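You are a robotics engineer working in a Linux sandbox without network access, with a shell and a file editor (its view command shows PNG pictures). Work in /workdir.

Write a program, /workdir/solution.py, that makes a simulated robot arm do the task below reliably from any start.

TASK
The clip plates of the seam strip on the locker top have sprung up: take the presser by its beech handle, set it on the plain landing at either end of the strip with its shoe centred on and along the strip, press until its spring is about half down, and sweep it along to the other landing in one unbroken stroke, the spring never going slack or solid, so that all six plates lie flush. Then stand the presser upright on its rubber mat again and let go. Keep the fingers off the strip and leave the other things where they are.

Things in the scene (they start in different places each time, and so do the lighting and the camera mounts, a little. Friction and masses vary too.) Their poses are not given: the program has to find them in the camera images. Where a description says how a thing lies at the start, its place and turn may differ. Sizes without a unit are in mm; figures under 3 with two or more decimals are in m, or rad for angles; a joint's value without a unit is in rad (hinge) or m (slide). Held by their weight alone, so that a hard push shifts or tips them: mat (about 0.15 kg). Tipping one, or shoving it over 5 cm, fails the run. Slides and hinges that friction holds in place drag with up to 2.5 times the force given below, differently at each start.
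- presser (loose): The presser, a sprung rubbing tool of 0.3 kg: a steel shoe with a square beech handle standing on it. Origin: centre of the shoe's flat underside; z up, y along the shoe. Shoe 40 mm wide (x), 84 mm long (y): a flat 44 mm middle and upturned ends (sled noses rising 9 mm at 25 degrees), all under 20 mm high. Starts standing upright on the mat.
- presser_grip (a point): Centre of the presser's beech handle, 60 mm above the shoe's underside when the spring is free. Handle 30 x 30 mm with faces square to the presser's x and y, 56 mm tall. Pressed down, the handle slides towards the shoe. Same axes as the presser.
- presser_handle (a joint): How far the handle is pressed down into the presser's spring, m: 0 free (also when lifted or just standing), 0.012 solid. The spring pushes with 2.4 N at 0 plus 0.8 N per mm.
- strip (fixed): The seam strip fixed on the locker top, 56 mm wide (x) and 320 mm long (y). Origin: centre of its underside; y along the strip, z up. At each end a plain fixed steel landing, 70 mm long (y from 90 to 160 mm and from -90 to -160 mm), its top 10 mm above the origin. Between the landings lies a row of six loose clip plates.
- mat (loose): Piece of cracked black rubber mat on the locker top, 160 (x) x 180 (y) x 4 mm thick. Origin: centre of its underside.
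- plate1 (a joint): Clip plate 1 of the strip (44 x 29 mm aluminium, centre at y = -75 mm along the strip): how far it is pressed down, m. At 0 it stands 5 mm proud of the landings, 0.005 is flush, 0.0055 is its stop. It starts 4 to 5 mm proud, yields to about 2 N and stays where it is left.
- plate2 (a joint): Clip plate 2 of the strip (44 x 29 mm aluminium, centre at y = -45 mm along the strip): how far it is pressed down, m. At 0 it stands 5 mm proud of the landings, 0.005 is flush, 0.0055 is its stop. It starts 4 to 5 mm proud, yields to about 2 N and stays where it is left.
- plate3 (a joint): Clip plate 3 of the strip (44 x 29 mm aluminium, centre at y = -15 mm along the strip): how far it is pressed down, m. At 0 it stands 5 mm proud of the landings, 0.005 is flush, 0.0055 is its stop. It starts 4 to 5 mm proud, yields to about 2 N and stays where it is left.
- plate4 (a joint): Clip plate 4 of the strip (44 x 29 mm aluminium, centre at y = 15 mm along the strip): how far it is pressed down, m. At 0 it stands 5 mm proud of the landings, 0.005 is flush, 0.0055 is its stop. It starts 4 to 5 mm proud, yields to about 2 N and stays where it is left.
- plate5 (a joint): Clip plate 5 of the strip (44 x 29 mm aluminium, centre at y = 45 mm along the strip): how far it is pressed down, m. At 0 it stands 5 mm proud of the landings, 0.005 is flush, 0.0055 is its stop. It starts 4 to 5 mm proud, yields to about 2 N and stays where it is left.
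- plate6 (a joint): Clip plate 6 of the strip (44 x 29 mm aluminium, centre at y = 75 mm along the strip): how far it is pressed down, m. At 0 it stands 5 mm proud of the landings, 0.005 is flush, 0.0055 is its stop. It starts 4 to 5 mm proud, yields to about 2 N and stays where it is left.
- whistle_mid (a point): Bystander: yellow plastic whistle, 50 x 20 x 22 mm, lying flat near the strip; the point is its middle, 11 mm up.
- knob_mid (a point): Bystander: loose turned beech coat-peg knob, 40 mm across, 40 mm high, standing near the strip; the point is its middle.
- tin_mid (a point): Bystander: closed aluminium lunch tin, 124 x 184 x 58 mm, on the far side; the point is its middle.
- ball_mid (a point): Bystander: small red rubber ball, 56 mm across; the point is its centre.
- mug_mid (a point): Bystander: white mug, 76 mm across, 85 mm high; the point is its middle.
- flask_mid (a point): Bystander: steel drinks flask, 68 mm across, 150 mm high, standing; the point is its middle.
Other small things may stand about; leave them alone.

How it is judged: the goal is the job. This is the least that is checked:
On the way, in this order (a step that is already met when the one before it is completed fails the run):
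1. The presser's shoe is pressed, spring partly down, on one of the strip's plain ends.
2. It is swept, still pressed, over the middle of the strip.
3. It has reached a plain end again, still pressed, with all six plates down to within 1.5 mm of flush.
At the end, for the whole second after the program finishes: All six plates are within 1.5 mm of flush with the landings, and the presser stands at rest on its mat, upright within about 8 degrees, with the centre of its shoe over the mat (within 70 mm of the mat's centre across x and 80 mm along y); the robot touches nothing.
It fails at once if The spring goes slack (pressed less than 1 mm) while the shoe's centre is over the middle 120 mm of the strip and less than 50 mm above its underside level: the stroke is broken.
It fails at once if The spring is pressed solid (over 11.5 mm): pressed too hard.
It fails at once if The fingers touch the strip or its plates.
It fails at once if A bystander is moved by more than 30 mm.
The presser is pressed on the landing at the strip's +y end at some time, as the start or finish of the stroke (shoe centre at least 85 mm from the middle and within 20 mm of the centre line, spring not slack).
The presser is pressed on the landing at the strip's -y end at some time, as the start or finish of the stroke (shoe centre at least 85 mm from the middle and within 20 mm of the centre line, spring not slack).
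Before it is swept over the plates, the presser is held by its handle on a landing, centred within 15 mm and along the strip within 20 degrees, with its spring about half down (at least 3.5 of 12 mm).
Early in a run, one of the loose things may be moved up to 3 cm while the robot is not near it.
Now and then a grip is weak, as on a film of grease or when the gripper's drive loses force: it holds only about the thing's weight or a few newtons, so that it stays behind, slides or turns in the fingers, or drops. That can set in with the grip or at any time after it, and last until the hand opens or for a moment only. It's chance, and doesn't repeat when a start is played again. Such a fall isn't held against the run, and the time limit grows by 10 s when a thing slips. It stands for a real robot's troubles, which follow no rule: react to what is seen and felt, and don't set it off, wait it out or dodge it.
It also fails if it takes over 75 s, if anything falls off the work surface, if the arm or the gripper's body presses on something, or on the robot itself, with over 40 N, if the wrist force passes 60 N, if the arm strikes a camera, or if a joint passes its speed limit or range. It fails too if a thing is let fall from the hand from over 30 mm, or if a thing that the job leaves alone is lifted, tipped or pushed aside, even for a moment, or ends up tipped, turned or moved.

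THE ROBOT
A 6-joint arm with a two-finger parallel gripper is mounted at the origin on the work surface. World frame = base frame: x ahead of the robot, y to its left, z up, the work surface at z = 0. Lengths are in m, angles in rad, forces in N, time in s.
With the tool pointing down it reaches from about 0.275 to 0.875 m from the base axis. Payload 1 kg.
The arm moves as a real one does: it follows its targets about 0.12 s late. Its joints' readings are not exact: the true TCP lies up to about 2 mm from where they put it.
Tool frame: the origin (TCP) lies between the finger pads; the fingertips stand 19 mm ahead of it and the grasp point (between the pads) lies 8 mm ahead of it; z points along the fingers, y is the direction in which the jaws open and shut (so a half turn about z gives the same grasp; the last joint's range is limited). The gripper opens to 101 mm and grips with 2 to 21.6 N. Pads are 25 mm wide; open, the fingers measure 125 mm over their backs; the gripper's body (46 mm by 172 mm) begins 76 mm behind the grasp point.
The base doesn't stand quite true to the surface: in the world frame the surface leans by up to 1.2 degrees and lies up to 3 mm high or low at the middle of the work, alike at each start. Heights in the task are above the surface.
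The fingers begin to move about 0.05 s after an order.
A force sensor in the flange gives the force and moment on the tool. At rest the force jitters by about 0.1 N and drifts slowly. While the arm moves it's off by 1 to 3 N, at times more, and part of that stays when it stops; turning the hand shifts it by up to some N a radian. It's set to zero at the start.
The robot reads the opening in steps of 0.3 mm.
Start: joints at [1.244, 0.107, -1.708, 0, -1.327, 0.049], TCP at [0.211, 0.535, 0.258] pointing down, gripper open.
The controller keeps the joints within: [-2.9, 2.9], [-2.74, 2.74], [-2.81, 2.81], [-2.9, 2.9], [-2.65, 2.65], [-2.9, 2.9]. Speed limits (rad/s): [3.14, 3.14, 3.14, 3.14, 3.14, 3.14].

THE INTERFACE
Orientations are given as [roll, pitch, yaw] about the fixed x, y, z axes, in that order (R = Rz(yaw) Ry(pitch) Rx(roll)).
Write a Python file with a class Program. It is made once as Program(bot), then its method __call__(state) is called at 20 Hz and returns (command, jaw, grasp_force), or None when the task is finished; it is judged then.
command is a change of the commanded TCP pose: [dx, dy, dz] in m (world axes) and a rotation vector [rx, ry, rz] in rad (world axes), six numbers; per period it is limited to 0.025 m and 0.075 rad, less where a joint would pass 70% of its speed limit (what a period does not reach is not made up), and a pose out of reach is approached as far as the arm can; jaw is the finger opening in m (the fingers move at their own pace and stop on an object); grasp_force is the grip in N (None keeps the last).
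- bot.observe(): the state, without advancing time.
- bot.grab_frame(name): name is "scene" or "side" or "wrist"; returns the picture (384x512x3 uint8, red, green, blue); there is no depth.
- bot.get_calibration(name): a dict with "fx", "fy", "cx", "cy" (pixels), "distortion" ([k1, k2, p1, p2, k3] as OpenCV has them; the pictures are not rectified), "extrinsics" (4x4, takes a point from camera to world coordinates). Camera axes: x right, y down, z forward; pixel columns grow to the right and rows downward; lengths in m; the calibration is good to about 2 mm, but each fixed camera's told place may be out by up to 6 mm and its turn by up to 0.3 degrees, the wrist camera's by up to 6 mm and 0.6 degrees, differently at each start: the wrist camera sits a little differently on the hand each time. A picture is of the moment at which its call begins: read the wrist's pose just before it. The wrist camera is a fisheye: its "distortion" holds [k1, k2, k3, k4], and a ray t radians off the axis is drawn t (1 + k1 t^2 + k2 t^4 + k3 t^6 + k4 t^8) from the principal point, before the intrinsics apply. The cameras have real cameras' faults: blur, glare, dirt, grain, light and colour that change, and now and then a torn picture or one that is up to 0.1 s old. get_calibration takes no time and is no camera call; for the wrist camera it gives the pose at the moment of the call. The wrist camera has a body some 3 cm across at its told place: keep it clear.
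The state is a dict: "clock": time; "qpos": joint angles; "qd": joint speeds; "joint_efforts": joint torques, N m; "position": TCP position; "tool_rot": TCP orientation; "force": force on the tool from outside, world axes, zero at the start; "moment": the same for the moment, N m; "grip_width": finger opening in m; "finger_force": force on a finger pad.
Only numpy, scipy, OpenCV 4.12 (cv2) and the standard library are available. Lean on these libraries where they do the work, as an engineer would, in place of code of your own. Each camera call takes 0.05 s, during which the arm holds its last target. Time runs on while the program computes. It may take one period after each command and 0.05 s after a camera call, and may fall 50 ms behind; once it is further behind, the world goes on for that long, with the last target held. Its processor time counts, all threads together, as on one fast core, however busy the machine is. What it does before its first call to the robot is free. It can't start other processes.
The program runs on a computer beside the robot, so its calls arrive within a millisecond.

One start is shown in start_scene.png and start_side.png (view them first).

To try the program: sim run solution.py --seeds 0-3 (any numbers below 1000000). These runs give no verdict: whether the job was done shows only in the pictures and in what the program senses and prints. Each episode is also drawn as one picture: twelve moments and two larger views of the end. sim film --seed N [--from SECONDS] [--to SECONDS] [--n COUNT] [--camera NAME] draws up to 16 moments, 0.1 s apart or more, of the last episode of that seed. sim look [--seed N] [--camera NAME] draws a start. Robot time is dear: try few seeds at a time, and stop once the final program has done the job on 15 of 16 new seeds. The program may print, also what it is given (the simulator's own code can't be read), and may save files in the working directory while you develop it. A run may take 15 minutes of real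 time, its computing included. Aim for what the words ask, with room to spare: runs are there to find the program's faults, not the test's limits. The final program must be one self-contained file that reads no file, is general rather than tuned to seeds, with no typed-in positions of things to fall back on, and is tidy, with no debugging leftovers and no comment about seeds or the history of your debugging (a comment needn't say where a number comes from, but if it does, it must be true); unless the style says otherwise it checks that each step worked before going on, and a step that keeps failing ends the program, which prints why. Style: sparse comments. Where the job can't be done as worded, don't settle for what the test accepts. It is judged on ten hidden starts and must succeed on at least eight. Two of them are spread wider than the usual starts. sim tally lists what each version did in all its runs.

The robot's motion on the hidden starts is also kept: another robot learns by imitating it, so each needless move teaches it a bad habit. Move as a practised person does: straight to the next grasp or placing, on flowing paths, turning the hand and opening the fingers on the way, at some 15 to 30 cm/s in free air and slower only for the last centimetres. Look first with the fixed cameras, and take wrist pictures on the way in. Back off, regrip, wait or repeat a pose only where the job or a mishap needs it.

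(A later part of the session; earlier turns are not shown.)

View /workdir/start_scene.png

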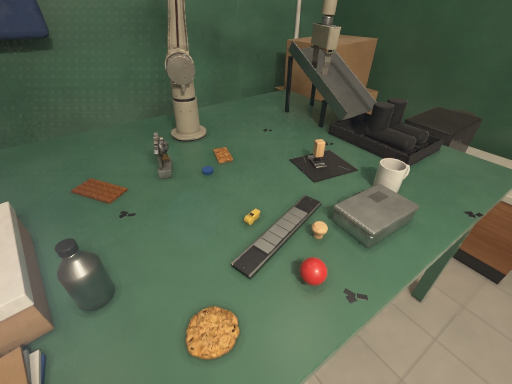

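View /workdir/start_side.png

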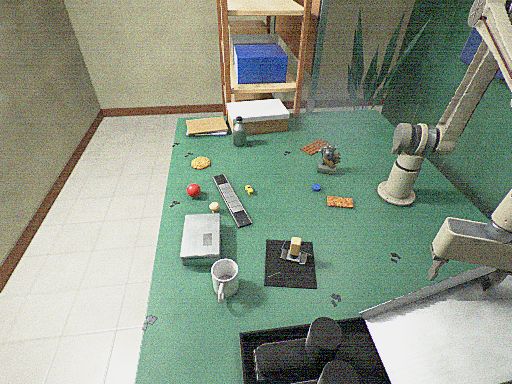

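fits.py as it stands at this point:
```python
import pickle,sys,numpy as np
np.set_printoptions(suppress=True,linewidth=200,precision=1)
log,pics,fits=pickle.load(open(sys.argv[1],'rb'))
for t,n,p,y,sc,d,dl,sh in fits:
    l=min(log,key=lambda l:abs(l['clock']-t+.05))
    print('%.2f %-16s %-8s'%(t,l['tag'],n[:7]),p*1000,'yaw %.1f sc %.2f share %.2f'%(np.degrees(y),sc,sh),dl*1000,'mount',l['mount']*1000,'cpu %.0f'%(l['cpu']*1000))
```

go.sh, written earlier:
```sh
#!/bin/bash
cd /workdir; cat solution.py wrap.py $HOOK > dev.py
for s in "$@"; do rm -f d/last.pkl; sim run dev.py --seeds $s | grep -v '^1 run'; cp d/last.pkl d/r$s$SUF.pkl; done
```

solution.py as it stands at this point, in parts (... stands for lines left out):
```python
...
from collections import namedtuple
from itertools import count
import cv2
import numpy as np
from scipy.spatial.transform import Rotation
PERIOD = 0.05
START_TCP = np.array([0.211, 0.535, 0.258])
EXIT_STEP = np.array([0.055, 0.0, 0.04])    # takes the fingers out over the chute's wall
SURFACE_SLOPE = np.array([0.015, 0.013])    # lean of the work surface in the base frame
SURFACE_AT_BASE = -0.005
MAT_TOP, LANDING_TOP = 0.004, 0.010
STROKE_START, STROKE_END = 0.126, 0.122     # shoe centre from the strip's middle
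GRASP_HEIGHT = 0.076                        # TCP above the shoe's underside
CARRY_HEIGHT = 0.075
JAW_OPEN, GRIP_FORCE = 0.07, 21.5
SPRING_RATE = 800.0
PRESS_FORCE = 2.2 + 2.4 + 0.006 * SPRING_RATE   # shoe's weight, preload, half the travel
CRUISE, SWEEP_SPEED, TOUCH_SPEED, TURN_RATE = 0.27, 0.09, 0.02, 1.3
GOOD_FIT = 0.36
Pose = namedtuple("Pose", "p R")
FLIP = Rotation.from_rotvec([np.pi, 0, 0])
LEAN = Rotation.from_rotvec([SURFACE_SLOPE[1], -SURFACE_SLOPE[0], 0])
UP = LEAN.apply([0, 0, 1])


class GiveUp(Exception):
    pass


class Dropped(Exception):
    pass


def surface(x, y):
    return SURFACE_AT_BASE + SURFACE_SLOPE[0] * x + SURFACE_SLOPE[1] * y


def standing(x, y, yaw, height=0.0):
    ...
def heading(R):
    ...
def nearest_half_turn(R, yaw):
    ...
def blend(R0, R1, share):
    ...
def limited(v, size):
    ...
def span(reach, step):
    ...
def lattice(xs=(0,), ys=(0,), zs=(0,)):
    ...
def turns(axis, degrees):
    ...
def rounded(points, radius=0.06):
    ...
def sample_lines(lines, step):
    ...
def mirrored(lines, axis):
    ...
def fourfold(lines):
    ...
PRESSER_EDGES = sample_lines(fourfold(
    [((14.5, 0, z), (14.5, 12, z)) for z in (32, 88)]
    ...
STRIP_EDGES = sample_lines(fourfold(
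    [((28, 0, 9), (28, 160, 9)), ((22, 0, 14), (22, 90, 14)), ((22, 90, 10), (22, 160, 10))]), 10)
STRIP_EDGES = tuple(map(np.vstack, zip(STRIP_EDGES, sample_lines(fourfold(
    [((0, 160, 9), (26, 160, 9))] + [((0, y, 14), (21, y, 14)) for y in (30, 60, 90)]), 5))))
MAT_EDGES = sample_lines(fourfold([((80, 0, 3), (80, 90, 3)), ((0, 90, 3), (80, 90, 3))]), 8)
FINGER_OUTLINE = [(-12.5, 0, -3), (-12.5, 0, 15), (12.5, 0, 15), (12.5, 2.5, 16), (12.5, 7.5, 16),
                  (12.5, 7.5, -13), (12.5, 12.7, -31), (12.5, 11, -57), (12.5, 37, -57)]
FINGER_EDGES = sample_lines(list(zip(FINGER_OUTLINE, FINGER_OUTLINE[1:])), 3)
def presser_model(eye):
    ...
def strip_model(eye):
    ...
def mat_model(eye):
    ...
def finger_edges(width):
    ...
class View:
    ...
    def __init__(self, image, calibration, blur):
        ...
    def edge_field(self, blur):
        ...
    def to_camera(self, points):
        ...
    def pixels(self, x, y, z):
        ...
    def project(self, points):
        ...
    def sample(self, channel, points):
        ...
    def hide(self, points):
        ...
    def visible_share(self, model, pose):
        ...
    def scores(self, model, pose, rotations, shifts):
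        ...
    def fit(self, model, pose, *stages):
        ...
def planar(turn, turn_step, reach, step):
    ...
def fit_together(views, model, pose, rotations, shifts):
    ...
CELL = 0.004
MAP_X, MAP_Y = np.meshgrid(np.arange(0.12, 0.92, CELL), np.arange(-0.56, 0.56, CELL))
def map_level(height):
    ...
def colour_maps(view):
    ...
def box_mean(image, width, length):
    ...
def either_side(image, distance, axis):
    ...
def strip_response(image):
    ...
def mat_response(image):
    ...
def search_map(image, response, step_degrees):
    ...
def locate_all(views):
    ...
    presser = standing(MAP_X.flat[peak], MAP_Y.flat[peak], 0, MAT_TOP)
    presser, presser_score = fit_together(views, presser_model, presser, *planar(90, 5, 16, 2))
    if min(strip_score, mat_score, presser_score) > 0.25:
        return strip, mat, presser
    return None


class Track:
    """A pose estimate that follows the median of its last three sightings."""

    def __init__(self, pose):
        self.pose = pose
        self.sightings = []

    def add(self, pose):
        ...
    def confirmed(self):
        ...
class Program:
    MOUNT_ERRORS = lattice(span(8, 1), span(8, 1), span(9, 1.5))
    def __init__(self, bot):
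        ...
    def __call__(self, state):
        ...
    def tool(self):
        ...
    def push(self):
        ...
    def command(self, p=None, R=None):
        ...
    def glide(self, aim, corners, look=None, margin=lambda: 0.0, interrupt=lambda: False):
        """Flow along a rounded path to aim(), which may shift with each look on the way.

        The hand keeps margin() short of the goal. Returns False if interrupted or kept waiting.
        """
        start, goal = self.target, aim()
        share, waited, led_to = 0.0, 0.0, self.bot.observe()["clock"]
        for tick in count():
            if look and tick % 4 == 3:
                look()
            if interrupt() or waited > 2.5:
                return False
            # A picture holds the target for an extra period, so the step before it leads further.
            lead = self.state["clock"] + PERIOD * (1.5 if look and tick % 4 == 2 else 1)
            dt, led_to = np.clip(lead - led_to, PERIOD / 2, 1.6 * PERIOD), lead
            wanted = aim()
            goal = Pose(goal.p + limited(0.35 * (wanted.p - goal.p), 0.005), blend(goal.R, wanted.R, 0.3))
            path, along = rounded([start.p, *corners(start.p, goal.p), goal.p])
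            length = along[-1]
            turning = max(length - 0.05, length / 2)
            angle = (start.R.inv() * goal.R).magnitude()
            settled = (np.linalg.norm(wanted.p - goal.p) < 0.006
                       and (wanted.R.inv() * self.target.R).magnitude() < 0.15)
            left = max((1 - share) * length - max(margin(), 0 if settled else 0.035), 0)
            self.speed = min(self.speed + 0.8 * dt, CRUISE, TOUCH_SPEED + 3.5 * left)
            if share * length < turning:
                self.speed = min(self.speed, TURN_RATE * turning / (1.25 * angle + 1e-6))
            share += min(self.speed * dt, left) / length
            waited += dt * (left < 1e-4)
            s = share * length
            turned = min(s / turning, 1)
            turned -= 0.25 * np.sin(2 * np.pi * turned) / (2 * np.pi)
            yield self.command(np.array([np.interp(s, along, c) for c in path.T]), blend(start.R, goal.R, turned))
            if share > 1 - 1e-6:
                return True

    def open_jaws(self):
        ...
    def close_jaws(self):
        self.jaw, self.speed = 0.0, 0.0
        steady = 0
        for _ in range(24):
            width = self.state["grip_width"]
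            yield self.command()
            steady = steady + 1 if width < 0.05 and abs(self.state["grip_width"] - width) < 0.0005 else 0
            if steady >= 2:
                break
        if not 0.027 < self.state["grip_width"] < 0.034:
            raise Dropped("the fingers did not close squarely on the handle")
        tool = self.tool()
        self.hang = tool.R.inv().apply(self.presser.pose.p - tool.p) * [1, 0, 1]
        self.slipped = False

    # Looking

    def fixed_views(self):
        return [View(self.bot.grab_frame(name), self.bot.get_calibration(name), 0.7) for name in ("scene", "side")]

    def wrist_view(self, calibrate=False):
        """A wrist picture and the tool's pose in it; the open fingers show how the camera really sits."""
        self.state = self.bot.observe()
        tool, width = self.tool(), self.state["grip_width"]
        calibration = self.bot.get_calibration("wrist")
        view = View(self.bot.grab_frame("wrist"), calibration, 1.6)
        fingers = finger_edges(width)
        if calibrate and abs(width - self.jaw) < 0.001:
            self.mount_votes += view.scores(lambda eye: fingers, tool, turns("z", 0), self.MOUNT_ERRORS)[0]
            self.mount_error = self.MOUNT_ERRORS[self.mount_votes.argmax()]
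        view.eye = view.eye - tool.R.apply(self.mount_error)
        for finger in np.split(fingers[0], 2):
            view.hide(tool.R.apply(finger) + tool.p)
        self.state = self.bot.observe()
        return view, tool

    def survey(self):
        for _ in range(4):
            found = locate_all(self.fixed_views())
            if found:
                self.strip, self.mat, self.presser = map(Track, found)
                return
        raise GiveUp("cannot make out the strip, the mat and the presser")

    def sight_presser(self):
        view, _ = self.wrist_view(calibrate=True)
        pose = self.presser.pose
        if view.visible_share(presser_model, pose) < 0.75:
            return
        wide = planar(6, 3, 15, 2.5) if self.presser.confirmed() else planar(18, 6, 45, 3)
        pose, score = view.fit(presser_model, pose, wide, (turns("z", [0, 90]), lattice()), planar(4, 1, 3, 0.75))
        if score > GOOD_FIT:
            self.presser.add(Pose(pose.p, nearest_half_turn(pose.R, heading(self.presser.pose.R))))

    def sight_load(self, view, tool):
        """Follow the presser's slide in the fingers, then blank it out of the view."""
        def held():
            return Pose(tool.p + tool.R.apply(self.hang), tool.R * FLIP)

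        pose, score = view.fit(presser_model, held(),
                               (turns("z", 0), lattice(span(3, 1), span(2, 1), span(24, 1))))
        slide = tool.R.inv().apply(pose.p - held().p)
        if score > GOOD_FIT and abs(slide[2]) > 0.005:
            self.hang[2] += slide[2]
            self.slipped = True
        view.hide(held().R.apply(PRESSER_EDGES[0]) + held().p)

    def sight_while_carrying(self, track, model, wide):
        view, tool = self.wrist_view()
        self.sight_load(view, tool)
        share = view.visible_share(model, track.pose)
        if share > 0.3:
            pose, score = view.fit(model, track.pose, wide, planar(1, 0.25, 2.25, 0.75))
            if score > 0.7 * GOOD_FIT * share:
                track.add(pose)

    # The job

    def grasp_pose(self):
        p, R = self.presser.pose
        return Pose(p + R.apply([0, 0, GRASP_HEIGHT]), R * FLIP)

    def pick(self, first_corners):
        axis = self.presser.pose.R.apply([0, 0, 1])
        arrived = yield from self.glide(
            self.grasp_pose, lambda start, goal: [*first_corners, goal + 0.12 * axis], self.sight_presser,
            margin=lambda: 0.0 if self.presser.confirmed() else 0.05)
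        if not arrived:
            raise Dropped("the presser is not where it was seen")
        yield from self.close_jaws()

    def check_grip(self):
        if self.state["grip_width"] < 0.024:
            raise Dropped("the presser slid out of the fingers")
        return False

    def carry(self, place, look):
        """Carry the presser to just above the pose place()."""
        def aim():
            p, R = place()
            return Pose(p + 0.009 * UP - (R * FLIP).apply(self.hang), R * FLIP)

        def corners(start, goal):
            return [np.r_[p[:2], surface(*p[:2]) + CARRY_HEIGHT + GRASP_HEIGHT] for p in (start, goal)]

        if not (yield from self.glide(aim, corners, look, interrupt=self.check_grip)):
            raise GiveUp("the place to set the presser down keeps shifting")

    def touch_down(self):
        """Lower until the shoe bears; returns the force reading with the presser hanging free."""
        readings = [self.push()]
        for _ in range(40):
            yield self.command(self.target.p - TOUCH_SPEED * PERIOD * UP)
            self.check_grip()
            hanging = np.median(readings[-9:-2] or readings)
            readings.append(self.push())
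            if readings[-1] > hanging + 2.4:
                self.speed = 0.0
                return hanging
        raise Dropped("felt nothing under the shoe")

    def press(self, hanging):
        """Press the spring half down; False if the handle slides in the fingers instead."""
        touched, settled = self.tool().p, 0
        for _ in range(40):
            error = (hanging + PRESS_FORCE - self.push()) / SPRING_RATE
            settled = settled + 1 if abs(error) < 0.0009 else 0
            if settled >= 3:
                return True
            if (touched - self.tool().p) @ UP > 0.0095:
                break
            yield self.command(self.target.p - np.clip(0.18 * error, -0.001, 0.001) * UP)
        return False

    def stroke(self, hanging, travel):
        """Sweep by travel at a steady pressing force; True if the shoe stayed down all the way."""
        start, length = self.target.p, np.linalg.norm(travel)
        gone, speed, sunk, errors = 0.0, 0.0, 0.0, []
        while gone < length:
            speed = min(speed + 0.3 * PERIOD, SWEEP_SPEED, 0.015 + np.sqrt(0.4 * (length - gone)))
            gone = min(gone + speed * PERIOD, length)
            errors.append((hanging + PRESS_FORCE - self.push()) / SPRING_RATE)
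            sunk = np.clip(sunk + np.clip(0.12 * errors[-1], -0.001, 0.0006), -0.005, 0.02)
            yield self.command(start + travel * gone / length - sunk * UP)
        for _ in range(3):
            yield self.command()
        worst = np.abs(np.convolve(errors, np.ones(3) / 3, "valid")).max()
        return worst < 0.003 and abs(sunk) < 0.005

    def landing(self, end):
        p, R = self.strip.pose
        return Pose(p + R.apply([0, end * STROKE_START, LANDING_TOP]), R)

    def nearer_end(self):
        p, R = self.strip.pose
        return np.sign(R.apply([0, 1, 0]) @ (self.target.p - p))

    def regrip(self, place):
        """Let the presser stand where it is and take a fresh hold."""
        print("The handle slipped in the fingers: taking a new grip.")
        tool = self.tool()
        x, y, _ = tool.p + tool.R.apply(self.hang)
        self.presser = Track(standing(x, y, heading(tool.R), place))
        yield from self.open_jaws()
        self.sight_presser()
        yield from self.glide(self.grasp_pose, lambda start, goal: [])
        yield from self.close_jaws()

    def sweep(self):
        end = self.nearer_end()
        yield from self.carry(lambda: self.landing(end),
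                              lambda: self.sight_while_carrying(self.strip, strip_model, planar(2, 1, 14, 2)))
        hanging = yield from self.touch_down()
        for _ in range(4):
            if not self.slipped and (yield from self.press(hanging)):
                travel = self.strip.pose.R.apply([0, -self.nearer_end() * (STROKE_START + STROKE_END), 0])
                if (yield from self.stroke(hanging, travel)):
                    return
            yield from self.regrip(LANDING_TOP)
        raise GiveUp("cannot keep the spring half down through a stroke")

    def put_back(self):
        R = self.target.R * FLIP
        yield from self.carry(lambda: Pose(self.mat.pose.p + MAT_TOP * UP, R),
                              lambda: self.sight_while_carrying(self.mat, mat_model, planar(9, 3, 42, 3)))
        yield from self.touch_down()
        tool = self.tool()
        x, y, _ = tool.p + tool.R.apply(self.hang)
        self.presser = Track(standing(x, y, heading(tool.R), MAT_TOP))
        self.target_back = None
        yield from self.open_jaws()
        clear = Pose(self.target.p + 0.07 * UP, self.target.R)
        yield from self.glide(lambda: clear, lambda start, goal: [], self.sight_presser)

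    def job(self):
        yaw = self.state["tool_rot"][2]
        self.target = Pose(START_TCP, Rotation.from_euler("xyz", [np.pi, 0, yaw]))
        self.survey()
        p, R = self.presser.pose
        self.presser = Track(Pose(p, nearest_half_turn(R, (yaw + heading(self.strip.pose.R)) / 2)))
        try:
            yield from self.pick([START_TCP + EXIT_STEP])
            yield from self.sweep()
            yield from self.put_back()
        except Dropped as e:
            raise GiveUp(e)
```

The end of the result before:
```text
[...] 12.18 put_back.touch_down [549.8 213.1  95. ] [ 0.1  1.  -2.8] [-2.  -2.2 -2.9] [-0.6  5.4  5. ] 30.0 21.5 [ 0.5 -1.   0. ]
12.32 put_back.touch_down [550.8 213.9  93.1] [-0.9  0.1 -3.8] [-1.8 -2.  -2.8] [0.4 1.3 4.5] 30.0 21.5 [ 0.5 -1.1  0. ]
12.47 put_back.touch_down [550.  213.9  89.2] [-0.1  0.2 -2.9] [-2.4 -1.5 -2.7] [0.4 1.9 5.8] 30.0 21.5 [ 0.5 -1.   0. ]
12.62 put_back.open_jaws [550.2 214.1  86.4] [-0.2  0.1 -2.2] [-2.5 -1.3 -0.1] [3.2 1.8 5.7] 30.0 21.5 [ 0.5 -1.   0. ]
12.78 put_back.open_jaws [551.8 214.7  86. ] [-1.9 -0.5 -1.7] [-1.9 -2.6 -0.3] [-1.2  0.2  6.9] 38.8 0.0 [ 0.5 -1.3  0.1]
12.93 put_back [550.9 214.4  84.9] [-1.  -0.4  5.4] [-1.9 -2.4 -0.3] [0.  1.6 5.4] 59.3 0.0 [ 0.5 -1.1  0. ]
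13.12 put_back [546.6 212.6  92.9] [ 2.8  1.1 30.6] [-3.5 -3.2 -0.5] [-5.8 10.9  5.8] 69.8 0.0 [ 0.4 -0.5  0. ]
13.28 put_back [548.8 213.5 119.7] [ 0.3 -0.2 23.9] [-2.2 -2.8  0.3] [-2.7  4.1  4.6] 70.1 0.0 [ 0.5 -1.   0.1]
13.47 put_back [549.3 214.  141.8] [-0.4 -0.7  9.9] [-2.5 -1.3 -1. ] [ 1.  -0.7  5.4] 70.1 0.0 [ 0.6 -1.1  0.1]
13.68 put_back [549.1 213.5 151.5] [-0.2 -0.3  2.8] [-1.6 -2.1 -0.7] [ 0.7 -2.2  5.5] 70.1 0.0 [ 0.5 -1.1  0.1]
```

```bash
cd /workdir; python3 - <<'E'
s=open('solution.py').read()
a=s.index('    # Looking\n')
s=s[:a]+'''    # Looking

    def fixed_views(self):
        return [View(self.bot.grab_frame(name), self.bot.get_calibration(name), 0.7) for name in ("scene", "side")]

    def wrist_view(self):
        """A wrist picture and the tool's pose in it; the open fingers show how the camera really sits."""
        self.state = self.bot.observe()
        tool, width = self.tool(), self.state["grip_width"]
        calibration = self.bot.get_calibration("wrist")
        view = View(self.bot.grab_frame("wrist"), calibration, 1.6)
        fingers = finger_edges(width)
        if abs(width - JAW_OPEN) < 0.001:
            self.mount_votes += view.scores(lambda eye: fingers, tool, turns("z", 0), self.MOUNT_ERRORS)[0]
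            self.mount_error = self.MOUNT_ERRORS[self.mount_votes.argmax()]
        view.eye = view.eye - tool.R.apply(self.mount_error)
        if self.hang is not None:
            self.sight_load(view, tool)
        for finger in np.split(fingers[0], 2):
            view.hide(tool.R.apply(finger) + tool.p)
        self.state = self.bot.observe()
        return view

    def survey(self):
        for _ in range(4):
            found = locate_all(self.fixed_views())
            if found:
                self.strip, self.mat, self.presser = map(Track, found)
                return
        raise GiveUp("cannot make out the strip, the mat and the presser")

    def held(self, tool):
        return Pose(tool.p + tool.R.apply(self.hang), tool.R * FLIP)

    def sight_load(self, view, tool):
        """Follow the presser's slide in the fingers, then blank it out of the view."""
        expected = self.held(tool)
        pose, score = view.fit(presser_model, expected, (turns("z", 0), lattice([0], span(2, 1), span(24, 1))))
        slide = tool.R.inv().apply(pose.p - expected.p)[2]
        if score > GOOD_FIT and abs(slide) > 0.005:
            self.hang[2] += slide
            self.slipped = True
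        p, R = self.held(tool)
        view.hide(R.apply(PRESSER_EDGES[0]) + p)

    def sight_presser(self):
        view, pose = self.wrist_view(), self.presser.pose
        if view.visible_share(presser_model, pose) < 0.75:
            return
        wide = planar(6, 3, 15, 2.5) if self.presser.confirmed() else planar(18, 6, 45, 3)
        pose, score = view.fit(presser_model, pose, wide, (turns("z", [0, 90]), lattice()), planar(4, 1, 3, 0.75))
        if score > GOOD_FIT:
            self.presser.add(Pose(pose.p, nearest_half_turn(pose.R, heading(self.presser.pose.R))))

    def sight_place(self, track, model, wide):
        view = self.wrist_view()
        share = view.visible_share(model, track.pose)
        if share > 0.45:
            pose, score = view.fit(model, track.pose, wide, planar(1, 0.25, 2.25, 0.75))
            if score > GOOD_FIT * share:
                track.add(pose)

    def find_presser(self, near):
        """Look down on where the presser was lost and fit its whole pose anew."""
        yield from self.open_jaws()
        above = Pose(np.r_[near[:2], surface(*near[:2]) + 0.19], self.target.R)
        yield from self.glide(lambda: above, lambda start, goal: [np.r_[start[:2], goal[2]]])
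        for _ in range(3):
            yield self.command()
            pose, score = search_presser(self.wrist_view(), near)
            if score > GOOD_FIT:
                self.presser = Track(Pose(pose.p, nearest_half_turn(pose.R, heading(self.strip.pose.R))))
                return
        raise GiveUp("cannot find the presser standing anywhere near")

    # The job

    def grasp_pose(self):
        p, R = self.presser.pose
        return Pose(p + R.apply([0, 0, GRASP_HEIGHT]), R * FLIP)

    def pick(self, corners):
        arrived = yield from self.glide(self.grasp_pose, corners, self.sight_presser,
                                        margin=lambda: 0.0 if self.presser.confirmed() else 0.05)
        if not arrived:
            raise Lost("the presser is not where it was seen", self.presser.pose.p)
        yield from self.close_jaws()

    def check_grip(self):
        if self.state["grip_width"] < 0.024:
            raise Lost("the presser slid out of the fingers", self.tool().p)

    def set_down(self, place, look):
        """Carry the presser to place() until its shoe bears; returns the force reading with it hanging free."""
        readings = []

        def aim():
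            p, R = place()
            return Pose(p + 0.008 * UP - (R * FLIP).apply(self.hang), R * FLIP)

        def corners(start, goal):
            return [np.r_[p[:2], surface(*p[:2]) + CARRY_HEIGHT + GRASP_HEIGHT] for p in (start, goal)]

        def bears_early():
            self.check_grip()
            readings.append(self.push())
            close = np.linalg.norm(aim().p - self.tool().p) < 0.03
            return close and len(readings) > 15 and readings[-1] > np.median(readings) + 4

        if not (yield from self.glide(aim, corners, look, interrupt=bears_early)):
            self.slipped = True
        carried = np.median(readings)
        for _ in range(40):
            hanging = min(np.median(readings[-8:-2]), carried + 1.5)
            if readings[-1] > hanging + 2.4:
                self.speed = 0.0
                return hanging
            yield self.command(self.target.p - TOUCH_SPEED * PERIOD * UP)
            self.check_grip()
            readings.append(self.push())
        raise GiveUp("felt nothing under the shoe")

    def let_go(self, height):
        p, R = self.held(self.tool())
        self.presser = Track(standing(p[0], p[1], heading(R), height))
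        yield from self.open_jaws()

    def spring_error(self, hanging):
        """How much further the handle has to go down for the spring to be half down."""
        self.check_grip()
        return (hanging + PRESS_FORCE - self.push()) / SPRING_RATE

    def press(self, hanging):
        """Press the spring half down; False if the handle slides in the fingers instead."""
        touched, settled = self.tool().p, 0
        for _ in range(40):
            error = self.spring_error(hanging)
            settled = settled + 1 if abs(error) < 0.0009 else 0
            if settled >= 3:
                return True
            if (touched - self.tool().p) @ UP > 0.0095:
                break
            yield self.command(self.target.p - np.clip(0.18 * error, -0.001, 0.001) * UP)
        return False

    def stroke(self, hanging):
        """Sweep to the other landing at a steady force; True if the shoe stayed down all the way."""
        start, length = self.target.p, STROKE_START + STROKE_END
        direction = self.strip.pose.R.apply([0, -self.nearer_end(), 0])
        gone, stop, speed, sunk, errors, sound = 0.0, length, 0.0, 0.0, [], True
        while abs(stop - gone) > 1e-6:
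            errors.append(self.spring_error(hanging))
            if abs(np.mean(errors[-3:])) > 0.003 or abs(sunk) > 0.0045:
                # A failing grip before the middle of the strip is best mended on the first landing.
                if sound and gone < 0.055:
                    stop, speed = 0.0, 0.0
                sound = False
            if np.linalg.norm(self.state["force"][:2]) > 25:
                raise GiveUp("the shoe is caught on the strip")
            speed = min(speed + 0.3 * PERIOD, SWEEP_SPEED, 0.015 + np.sqrt(0.4 * abs(stop - gone)))
            gone += np.clip(stop - gone, -speed * PERIOD, speed * PERIOD)
            sunk = np.clip(sunk + np.clip(0.12 * errors[-1], -0.001, 0.0006), -0.005, 0.02)
            yield self.command(start + gone * direction - sunk * UP)
        for _ in range(3):
            yield self.command()
        return sound

    def nearer_end(self):
        p, R = self.strip.pose
        return np.sign(R.apply([0, 1, 0]) @ (self.target.p - p))

    def sweep(self):
        end = self.nearer_end()

        def landing():
            p, R = self.strip.pose
            return Pose(p + R.apply([0, end * STROKE_START, LANDING_TOP]), R)

        hanging = yield from self.set_down(landing, lambda: self.sight_place(self.strip, strip_model, planar(2, 1, 14, 2)))
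        for _ in range(4):
            if not self.slipped and (yield from self.press(hanging)) and (yield from self.stroke(hanging)):
                return
            print("The handle slipped in the fingers: taking a new grip on the landing.")
            yield from self.let_go(LANDING_TOP)
            yield from self.pick(lambda start, goal: [])
        raise GiveUp("cannot keep the spring half down through a stroke")

    def put_back(self):
        R = standing(0, 0, heading(self.target.R)).R
        yield from self.set_down(lambda: Pose(self.mat.pose.p + MAT_TOP * UP, R),
                                 lambda: self.sight_place(self.mat, mat_model, planar(9, 3, 42, 3)))
        yield from self.let_go(MAT_TOP)
        clear = Pose(self.target.p + 0.07 * UP, self.target.R)
        yield from self.glide(lambda: clear, lambda start, goal: [], self.sight_presser)
        if not (self.presser.sightings and self.stands_on_mat()):
            raise Lost("the presser is not seen standing on the mat", self.presser.pose.p)

    def stands_on_mat(self):
        (p, R), mat = self.presser.pose, self.mat.pose
        return np.linalg.norm((p - mat.p)[:2]) < 0.045 and R.apply([0, 0, 1]) @ UP > np.cos(0.1)

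    def job(self):
        yaw = self.state["tool_rot"][2]
        self.target = Pose(START_TCP, Rotation.from_euler("xyz", [np.pi, 0, yaw]))
        self.survey()
        p, R = self.presser.pose
        self.presser = Track(Pose(p, nearest_half_turn(R, (yaw + heading(self.strip.pose.R)) / 2)))
        way_out, swept = [START_TCP + EXIT_STEP], False
        for _ in range(5):
            try:
                yield from self.pick(lambda start, goal: [*way_out, goal + self.presser.pose.R.apply([0, 0, 0.11])])
                if not swept:
                    yield from self.sweep()
                    swept = True
                yield from self.put_back()
                return
            except Lost as lost:
                reason, near = lost.args
                print(f"Looking again: {reason}.")
                way_out = []
                yield from self.find_presser(near)
                if swept and self.stands_on_mat():
                    return
        raise GiveUp("the presser keeps getting away")
'''
s=s.replace('''class Dropped(Exception):
    pass''','''class Lost(Exception):
    """Raised with the reason and the place at which the presser got away."""''')
s=s.replace('raise Dropped("the fingers did not close squarely on the handle")','raise Lost("the fingers did not close squarely on the handle", self.presser.pose.p)')
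s=s.replace('''class Track:''','''def search_presser(view, near):
    """The presser's pose in one close view, also if it leans on something."""
    pose, _ = view.fit(presser_model, standing(near[0], near[1], 0, MAT_TOP), planar(90, 7.5, 120, 3))
    nearby = lattice(span(4, 2), span(4, 2), span(8, 4))
    stages = [(turns(axis, span(reach, reach / 4)), nearby) for reach in (12, 4) for axis in "xyz"]
    return view.fit(presser_model, pose, *stages)


class Track:''')
s=s.replace("self.speed + 0.8 * dt","self.speed + 0.6 * dt")
open('solution.py','w').write(s)
E
./go.sh 0 1 2 4 5 6
```

```text
seed 0: ran (16.97 s, 0.97 s of it while the program computed)
  peaks (forces smoothed over 0.04 s; joint_speed as a share of its limit): {'wrist_N': 10.27, 'joint_speed': 0.33}
  printed:
    Looking again: the presser is not seen standing on the mat.
seed 0 drawn, picture: /workdir/pics/film_16_0.png
seed 1: ran (15.01 s, 0.31 s of it while the program computed)
  peaks (forces smoothed over 0.04 s; joint_speed as a share of its limit): {'wrist_N': 9.51, 'joint_speed': 0.19}
seed 1 drawn, picture: /workdir/pics/film_17_1.png
seed 2: ran (15.14 s, 0.39 s of it while the program computed)
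  peaks (forces smoothed over 0.04 s; joint_speed as a share of its limit): {'wrist_N': 12.45, 'joint_speed': 0.23}
seed 2 drawn, picture: /workdir/pics/film_18_2.png
seed 4: ran (16.18 s, 0.28 s of it while the program computed)
  peaks (forces smoothed over 0.04 s; joint_speed as a share of its limit): {'wrist_N': 11.9, 'joint_speed': 0.41}
seed 4 drawn, picture: /workdir/pics/film_19_4.png
seed 5: ran (16.27 s, 0.27 s of it while the program computed)
  peaks (forces smoothed over 0.04 s; joint_speed as a share of its limit): {'wrist_N': 12.98, 'joint_speed': 0.36}
seed 5 drawn, picture: /workdir/pics/film_20_5.png
seed 6: ran (15.51 s, 0.31 s of it while the program computed)
  peaks (forces smoothed over 0.04 s; joint_speed as a share of its limit): {'wrist_N': 9.49, 'joint_speed': 0.35}
seed 6 drawn, picture: /workdir/pics/film_21_6.png
```

```bash
cd /workdir; python3 fits.py d/r0.pkl; cat > ov.py <<'E'
import pickle,sys
from solution import *
ims=[]
for f in sys.argv[1:]:
    log,pics,fits=pickle.load(open(f'd/r{f}.pkl','rb'))
    W=[p for p in pics if p[0]=='wrist']; m=log[-1]['mount']; print(f,m*1000)
    P=[p for p in W if p[1]=='pick']; S=[p for p in W if p[1].startswith('sweep')] or W; B=[p for p in W if p[1]=='put_back.set_down'] or W
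    for n,t,st,c,im in (P[-1],S[-1],B[2],W[-1]):
        v=View(im,c,1.6); R=Rotation.from_euler('xyz',st['tool_rot']); v.eye=v.eye-R.apply(m)
        o=im[:,:,::-1].copy()
        def dr(P,col):
            for u in v.project(P): cv2.circle(o,tuple(np.int32(np.round(u))),1,col,-1)
        dr(R.apply(finger_edges(st['grip_width'])[0])+st['position'],(0,255,255))
        for tt,nm,p,y,sc,*_ in fits:
            if 0<tt-st['clock']<.2:
                q=standing(0,0,y).R; dr(q.apply(globals()[nm](q.inv().apply(v.eye-p))[0])+p,(0,0,255))
        cv2.putText(o,f'{f} {t} {st["clock"]:.1f}',(5,20),0,.6,(255,255,0),2); ims.append(o)
cv2.imwrite('t.png',np.vstack([np.hstack(ims[i:i+4]) for i in range(0,len(ims),4)]))
E
python3 ov.py 0 1 2 4 5
```

View /workdir/t.png

```text
0.54 pick             presser  [440.7 385.   10.6] yaw 92.0 sc 0.47 share 1.00 [-9.  -9.8 -0. ] mount [0. 0. 0.] cpu 65
0.79 pick             presser  [438.4 388.7  10.6] yaw 91.0 sc 0.48 share 1.00 [ 3.8  2.3 -0. ] mount [-3.   2.  -1.5] cpu 78
1.04 pick             presser  [437.6 387.2  10.6] yaw 91.0 sc 0.47 share 1.00 [-1.5  0.7 -0. ] mount [-3.   2.  -1.5] cpu 101
1.29 pick             presser  [436.9 387.1  10.6] yaw 90.0 sc 0.32 share 0.79 [ 0.   1.5 -0. ] mount [-3.   2.  -1.5] cpu 60
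1.54 pick             presser  [435.9 385.4  10.6] yaw 88.0 sc 0.35 share 0.96 [-1.8  2.5  0. ] mount [-3.   2.  -1.5] cpu 56
1.79 pick             presser  [436.7 384.6  10.6] yaw 90.0 sc 0.36 share 1.00 [-2.5  1.8  0. ] mount [-3.   2.  -1.5] cpu 58
2.04 pick             presser  [436.7 384.6  10.6] yaw 90.0 sc 0.32 share 1.00 [-2.5  1.8  0. ] mount [-3.   2.  -1.5] cpu 39
2.29 pick             presser  [436.7 384.6  10.6] yaw 90.0 sc 0.36 share 1.00 [-2.5  1.8  0. ] mount [-3.   2.  -1.5] cpu 47
3.14 sweep.set_down   presser  [436.7 387.2  11.6] yaw 90.6 sc 0.27 share 1.00 [0. 1. 1.] mount [-3.   2.  -1.5] cpu 21
3.39 sweep.set_down   presser  [433.  382.1  35. ] yaw 83.6 sc 0.28 share 1.00 [0. 1. 1.] mount [-3.   2.  -1.5] cpu 24
3.64 sweep.set_down   presser  [442.1 360.5  77.8] yaw 71.1 sc 0.31 share 1.00 [-0.  2.  6.] mount [-3.   2.  -1.5] cpu 23
3.89 sweep.set_down   presser  [457.2 317.6  84.5] yaw 55.7 sc 0.27 share 1.00 [-0.  1.  6.] mount [-3.   2.  -1.5] cpu 23
4.14 sweep.set_down   presser  [472.1 272.9  85.3] yaw 39.2 sc 0.26 share 1.00 [-0. -0.  7.] mount [-3.   2.  -1.5] cpu 40
4.14 sweep.set_down   strip_m  [501.7 -25.2   2.2] yaw -20.3 sc 0.23 share 0.95 [13.2  9.5 -0. ] mount [-3.   2.  -1.5] cpu 40
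4.39 sweep.set_down   presser  [486.  228.9  86. ] yaw 22.2 sc 0.26 share 1.00 [-0. -0.  8.] mount [-3.   2.  -1.5] cpu 38
4.39 sweep.set_down   strip_m  [498.3 -28.5   2.1] yaw -20.8 sc 0.26 share 0.89 [11.3  5.2  0. ] mount [-3.   2.  -1.5] cpu 38
4.64 sweep.set_down   presser  [499.9 185.1  79.6] yaw 5.3 sc 0.17 share 1.00 [ 0. -0.  2.] mount [-3.   2.  -1.5] cpu 34
4.64 sweep.set_down   strip_m  [496.6 -29.1   2.1] yaw -21.0 sc 0.26 share 0.78 [10.  4. -0.] mount [-3.   2.  -1.5] cpu 34
4.89 sweep.set_down   presser  [513.7 141.2  79.3] yaw -10.5 sc 0.20 share 1.00 [ 0. -0.  2.] mount [-3.   2.  -1.5] cpu 46
4.89 sweep.set_down   strip_m  [495.2 -30.7   2. ] yaw -21.3 sc 0.33 share 0.83 [ 9.3  2.  -0. ] mount [-3.   2.  -1.5] cpu 46
5.14 sweep.set_down   presser  [532.  101.1  71.1] yaw -20.6 sc 0.22 share 1.00 [0. 1. 7.] mount [-3.   2.  -1.5] cpu 45
5.14 sweep.set_down   strip_m  [494.5 -32.6   2. ] yaw -21.3 sc 0.29 share 0.75 [-0. -2.  0.] mount [-3.   2.  -1.5] cpu 45
5.39 sweep.set_down   presser  [539.3  87.2  37.3] yaw -21.3 sc 0.23 share 1.00 [-0.  1.  2.] mount [-3.   2.  -1.5] cpu 38
5.39 sweep.set_down   strip_m  [494.  -33.7   2. ] yaw -21.3 sc 0.29 share 0.68 [-0.  -1.3  0. ] mount [-3.   2.  -1.5] cpu 38
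9.94 put_back.set_down presser  [ 456.1 -146.2    6. ] yaw -21.2 sc 0.34 share 1.00 [ 0.  1. -0.] mount [-3.   2.  -1.5] cpu 21
10.19 put_back.set_down presser  [ 439.3 -141.1   23.3] yaw -21.4 sc 0.33 share 1.00 [-0.  1. -0.] mount [-3.   2.  -1.5] cpu 20
10.44 put_back.set_down presser  [ 445.9 -104.    69.1] yaw -21.4 sc 0.29 share 1.00 [0. 1. 0.] mount [-3.   2.  -1.5] cpu 18
10.69 put_back.set_down presser  [443.8 -37.2  72.4] yaw -21.4 sc 0.28 share 1.00 [-0.  1. -0.] mount [-3.   2.  -1.5] cpu 20
10.94 put_back.set_down presser  [441.9  29.8  74.3] yaw -21.3 sc 0.26 share 1.00 [0. 1. 1.] mount [-3.   2.  -1.5] cpu 50
10.94 put_back.set_down mat_mod  [432.5 349.1   6. ] yaw 9.0 sc 0.35 share 0.62 [-3.7 -7.5  0. ] mount [-3.   2.  -1.5] cpu 50
11.19 put_back.set_down presser  [438.1  94.5  73.3] yaw -21.3 sc 0.27 share 1.00 [-0.  1. -0.] mount [-3.   2.  -1.5] cpu 52
11.19 put_back.set_down mat_mod  [433.8 350.9   6.1] yaw 9.0 sc 0.40 share 0.70 [ 1.5  1.5 -0. ] mount [-3.   2.  -1.5] cpu 52
11.44 put_back.set_down presser  [435.9 159.9  74.7] yaw -21.3 sc 0.20 share 1.00 [-0.  1.  1.] mount [-3.   2.  -1.5] cpu 65
11.44 put_back.set_down mat_mod  [435.2 351.8   6.1] yaw 9.2 sc 0.39 share 0.69 [ 1.5  0.8 -0. ] mount [-3.   2.  -1.5] cpu 65
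11.69 put_back.set_down presser  [433.7 225.5  81. ] yaw -21.3 sc 0.24 share 1.00 [-0.  0.  7.] mount [-3.   2.  -1.5] cpu 63
11.69 put_back.set_down mat_mod  [436.8 351.3   6.1] yaw 9.5 sc 0.35 share 0.60 [ 3.  0. -0.] mount [-3.   2.  -1.5] cpu 63
11.94 put_back.set_down presser  [432.7 292.5  81.8] yaw -21.3 sc 0.26 share 1.00 [-0.  0.  8.] mount [-3.   2.  -1.5] cpu 58
11.94 put_back.set_down mat_mod  [438.2 351.1   6.1] yaw 9.2 sc 0.32 share 0.61 [ 3.  -0.7 -0. ] mount [-3.   2.  -1.5] cpu 58
12.19 put_back.set_down presser  [433.8 344.   55.8] yaw -21.2 sc 0.26 share 1.00 [-0. -0.  7.] mount [-3.   2.  -1.5] cpu 56
12.19 put_back.set_down mat_mod  [438.8 352.4   6.2] yaw 9.2 sc 0.38 share 0.74 [ 2.2  0.8 -0. ] mount [-3.   2.  -1.5] cpu 56
12.44 put_back.set_down presser  [437.2 350.2  33.7] yaw -21.3 sc 0.24 share 1.00 [0. 0. 7.] mount [-3.   2.  -1.5] cpu 57
12.44 put_back.set_down mat_mod  [438.9 352.2   6.2] yaw 9.2 sc 0.37 share 0.75 [0.8 0.7 0. ] mount [-3.   2.  -1.5] cpu 57
13.49 put_back         presser  [436.9 355.   10.2] yaw -23.2 sc 0.29 share 0.97 [-3.   2.2 -0. ] mount [-3.   2.  -1.5] cpu 84
13.74 put_back         presser  [436.9 355.   10.2] yaw -23.2 sc 0.31 share 1.00 [-3.   2.2 -0. ] mount [-3.  2.  0.] cpu 120
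13.99 put_back         presser  [437.6 354.7  10.2] yaw -23.2 sc 0.34 share 1.00 [-2.2  2.3 -0. ] mount [-3.  2.  0.] cpu 104
15.62 find_presser     presser  [438.9 354.8  10.2] yaw -22.5 sc 0.44 share 1.00 [-0.  3.  0.] mount [-3.  2.  0.] cpu 1385
15.62 find_presser     presser  [437.  355.6  10.2] yaw -22.5 sc 0.47 share 1.00 [-2. -0.  0.] mount [-3.  2.  0.] cpu 1385
0 [-3.  2.  0.]
1 [-2. -4.  0.]
2 [-4.   1.   1.5]
4 [1.  0.  7.5]
5 [4.  2.  4.5]
```

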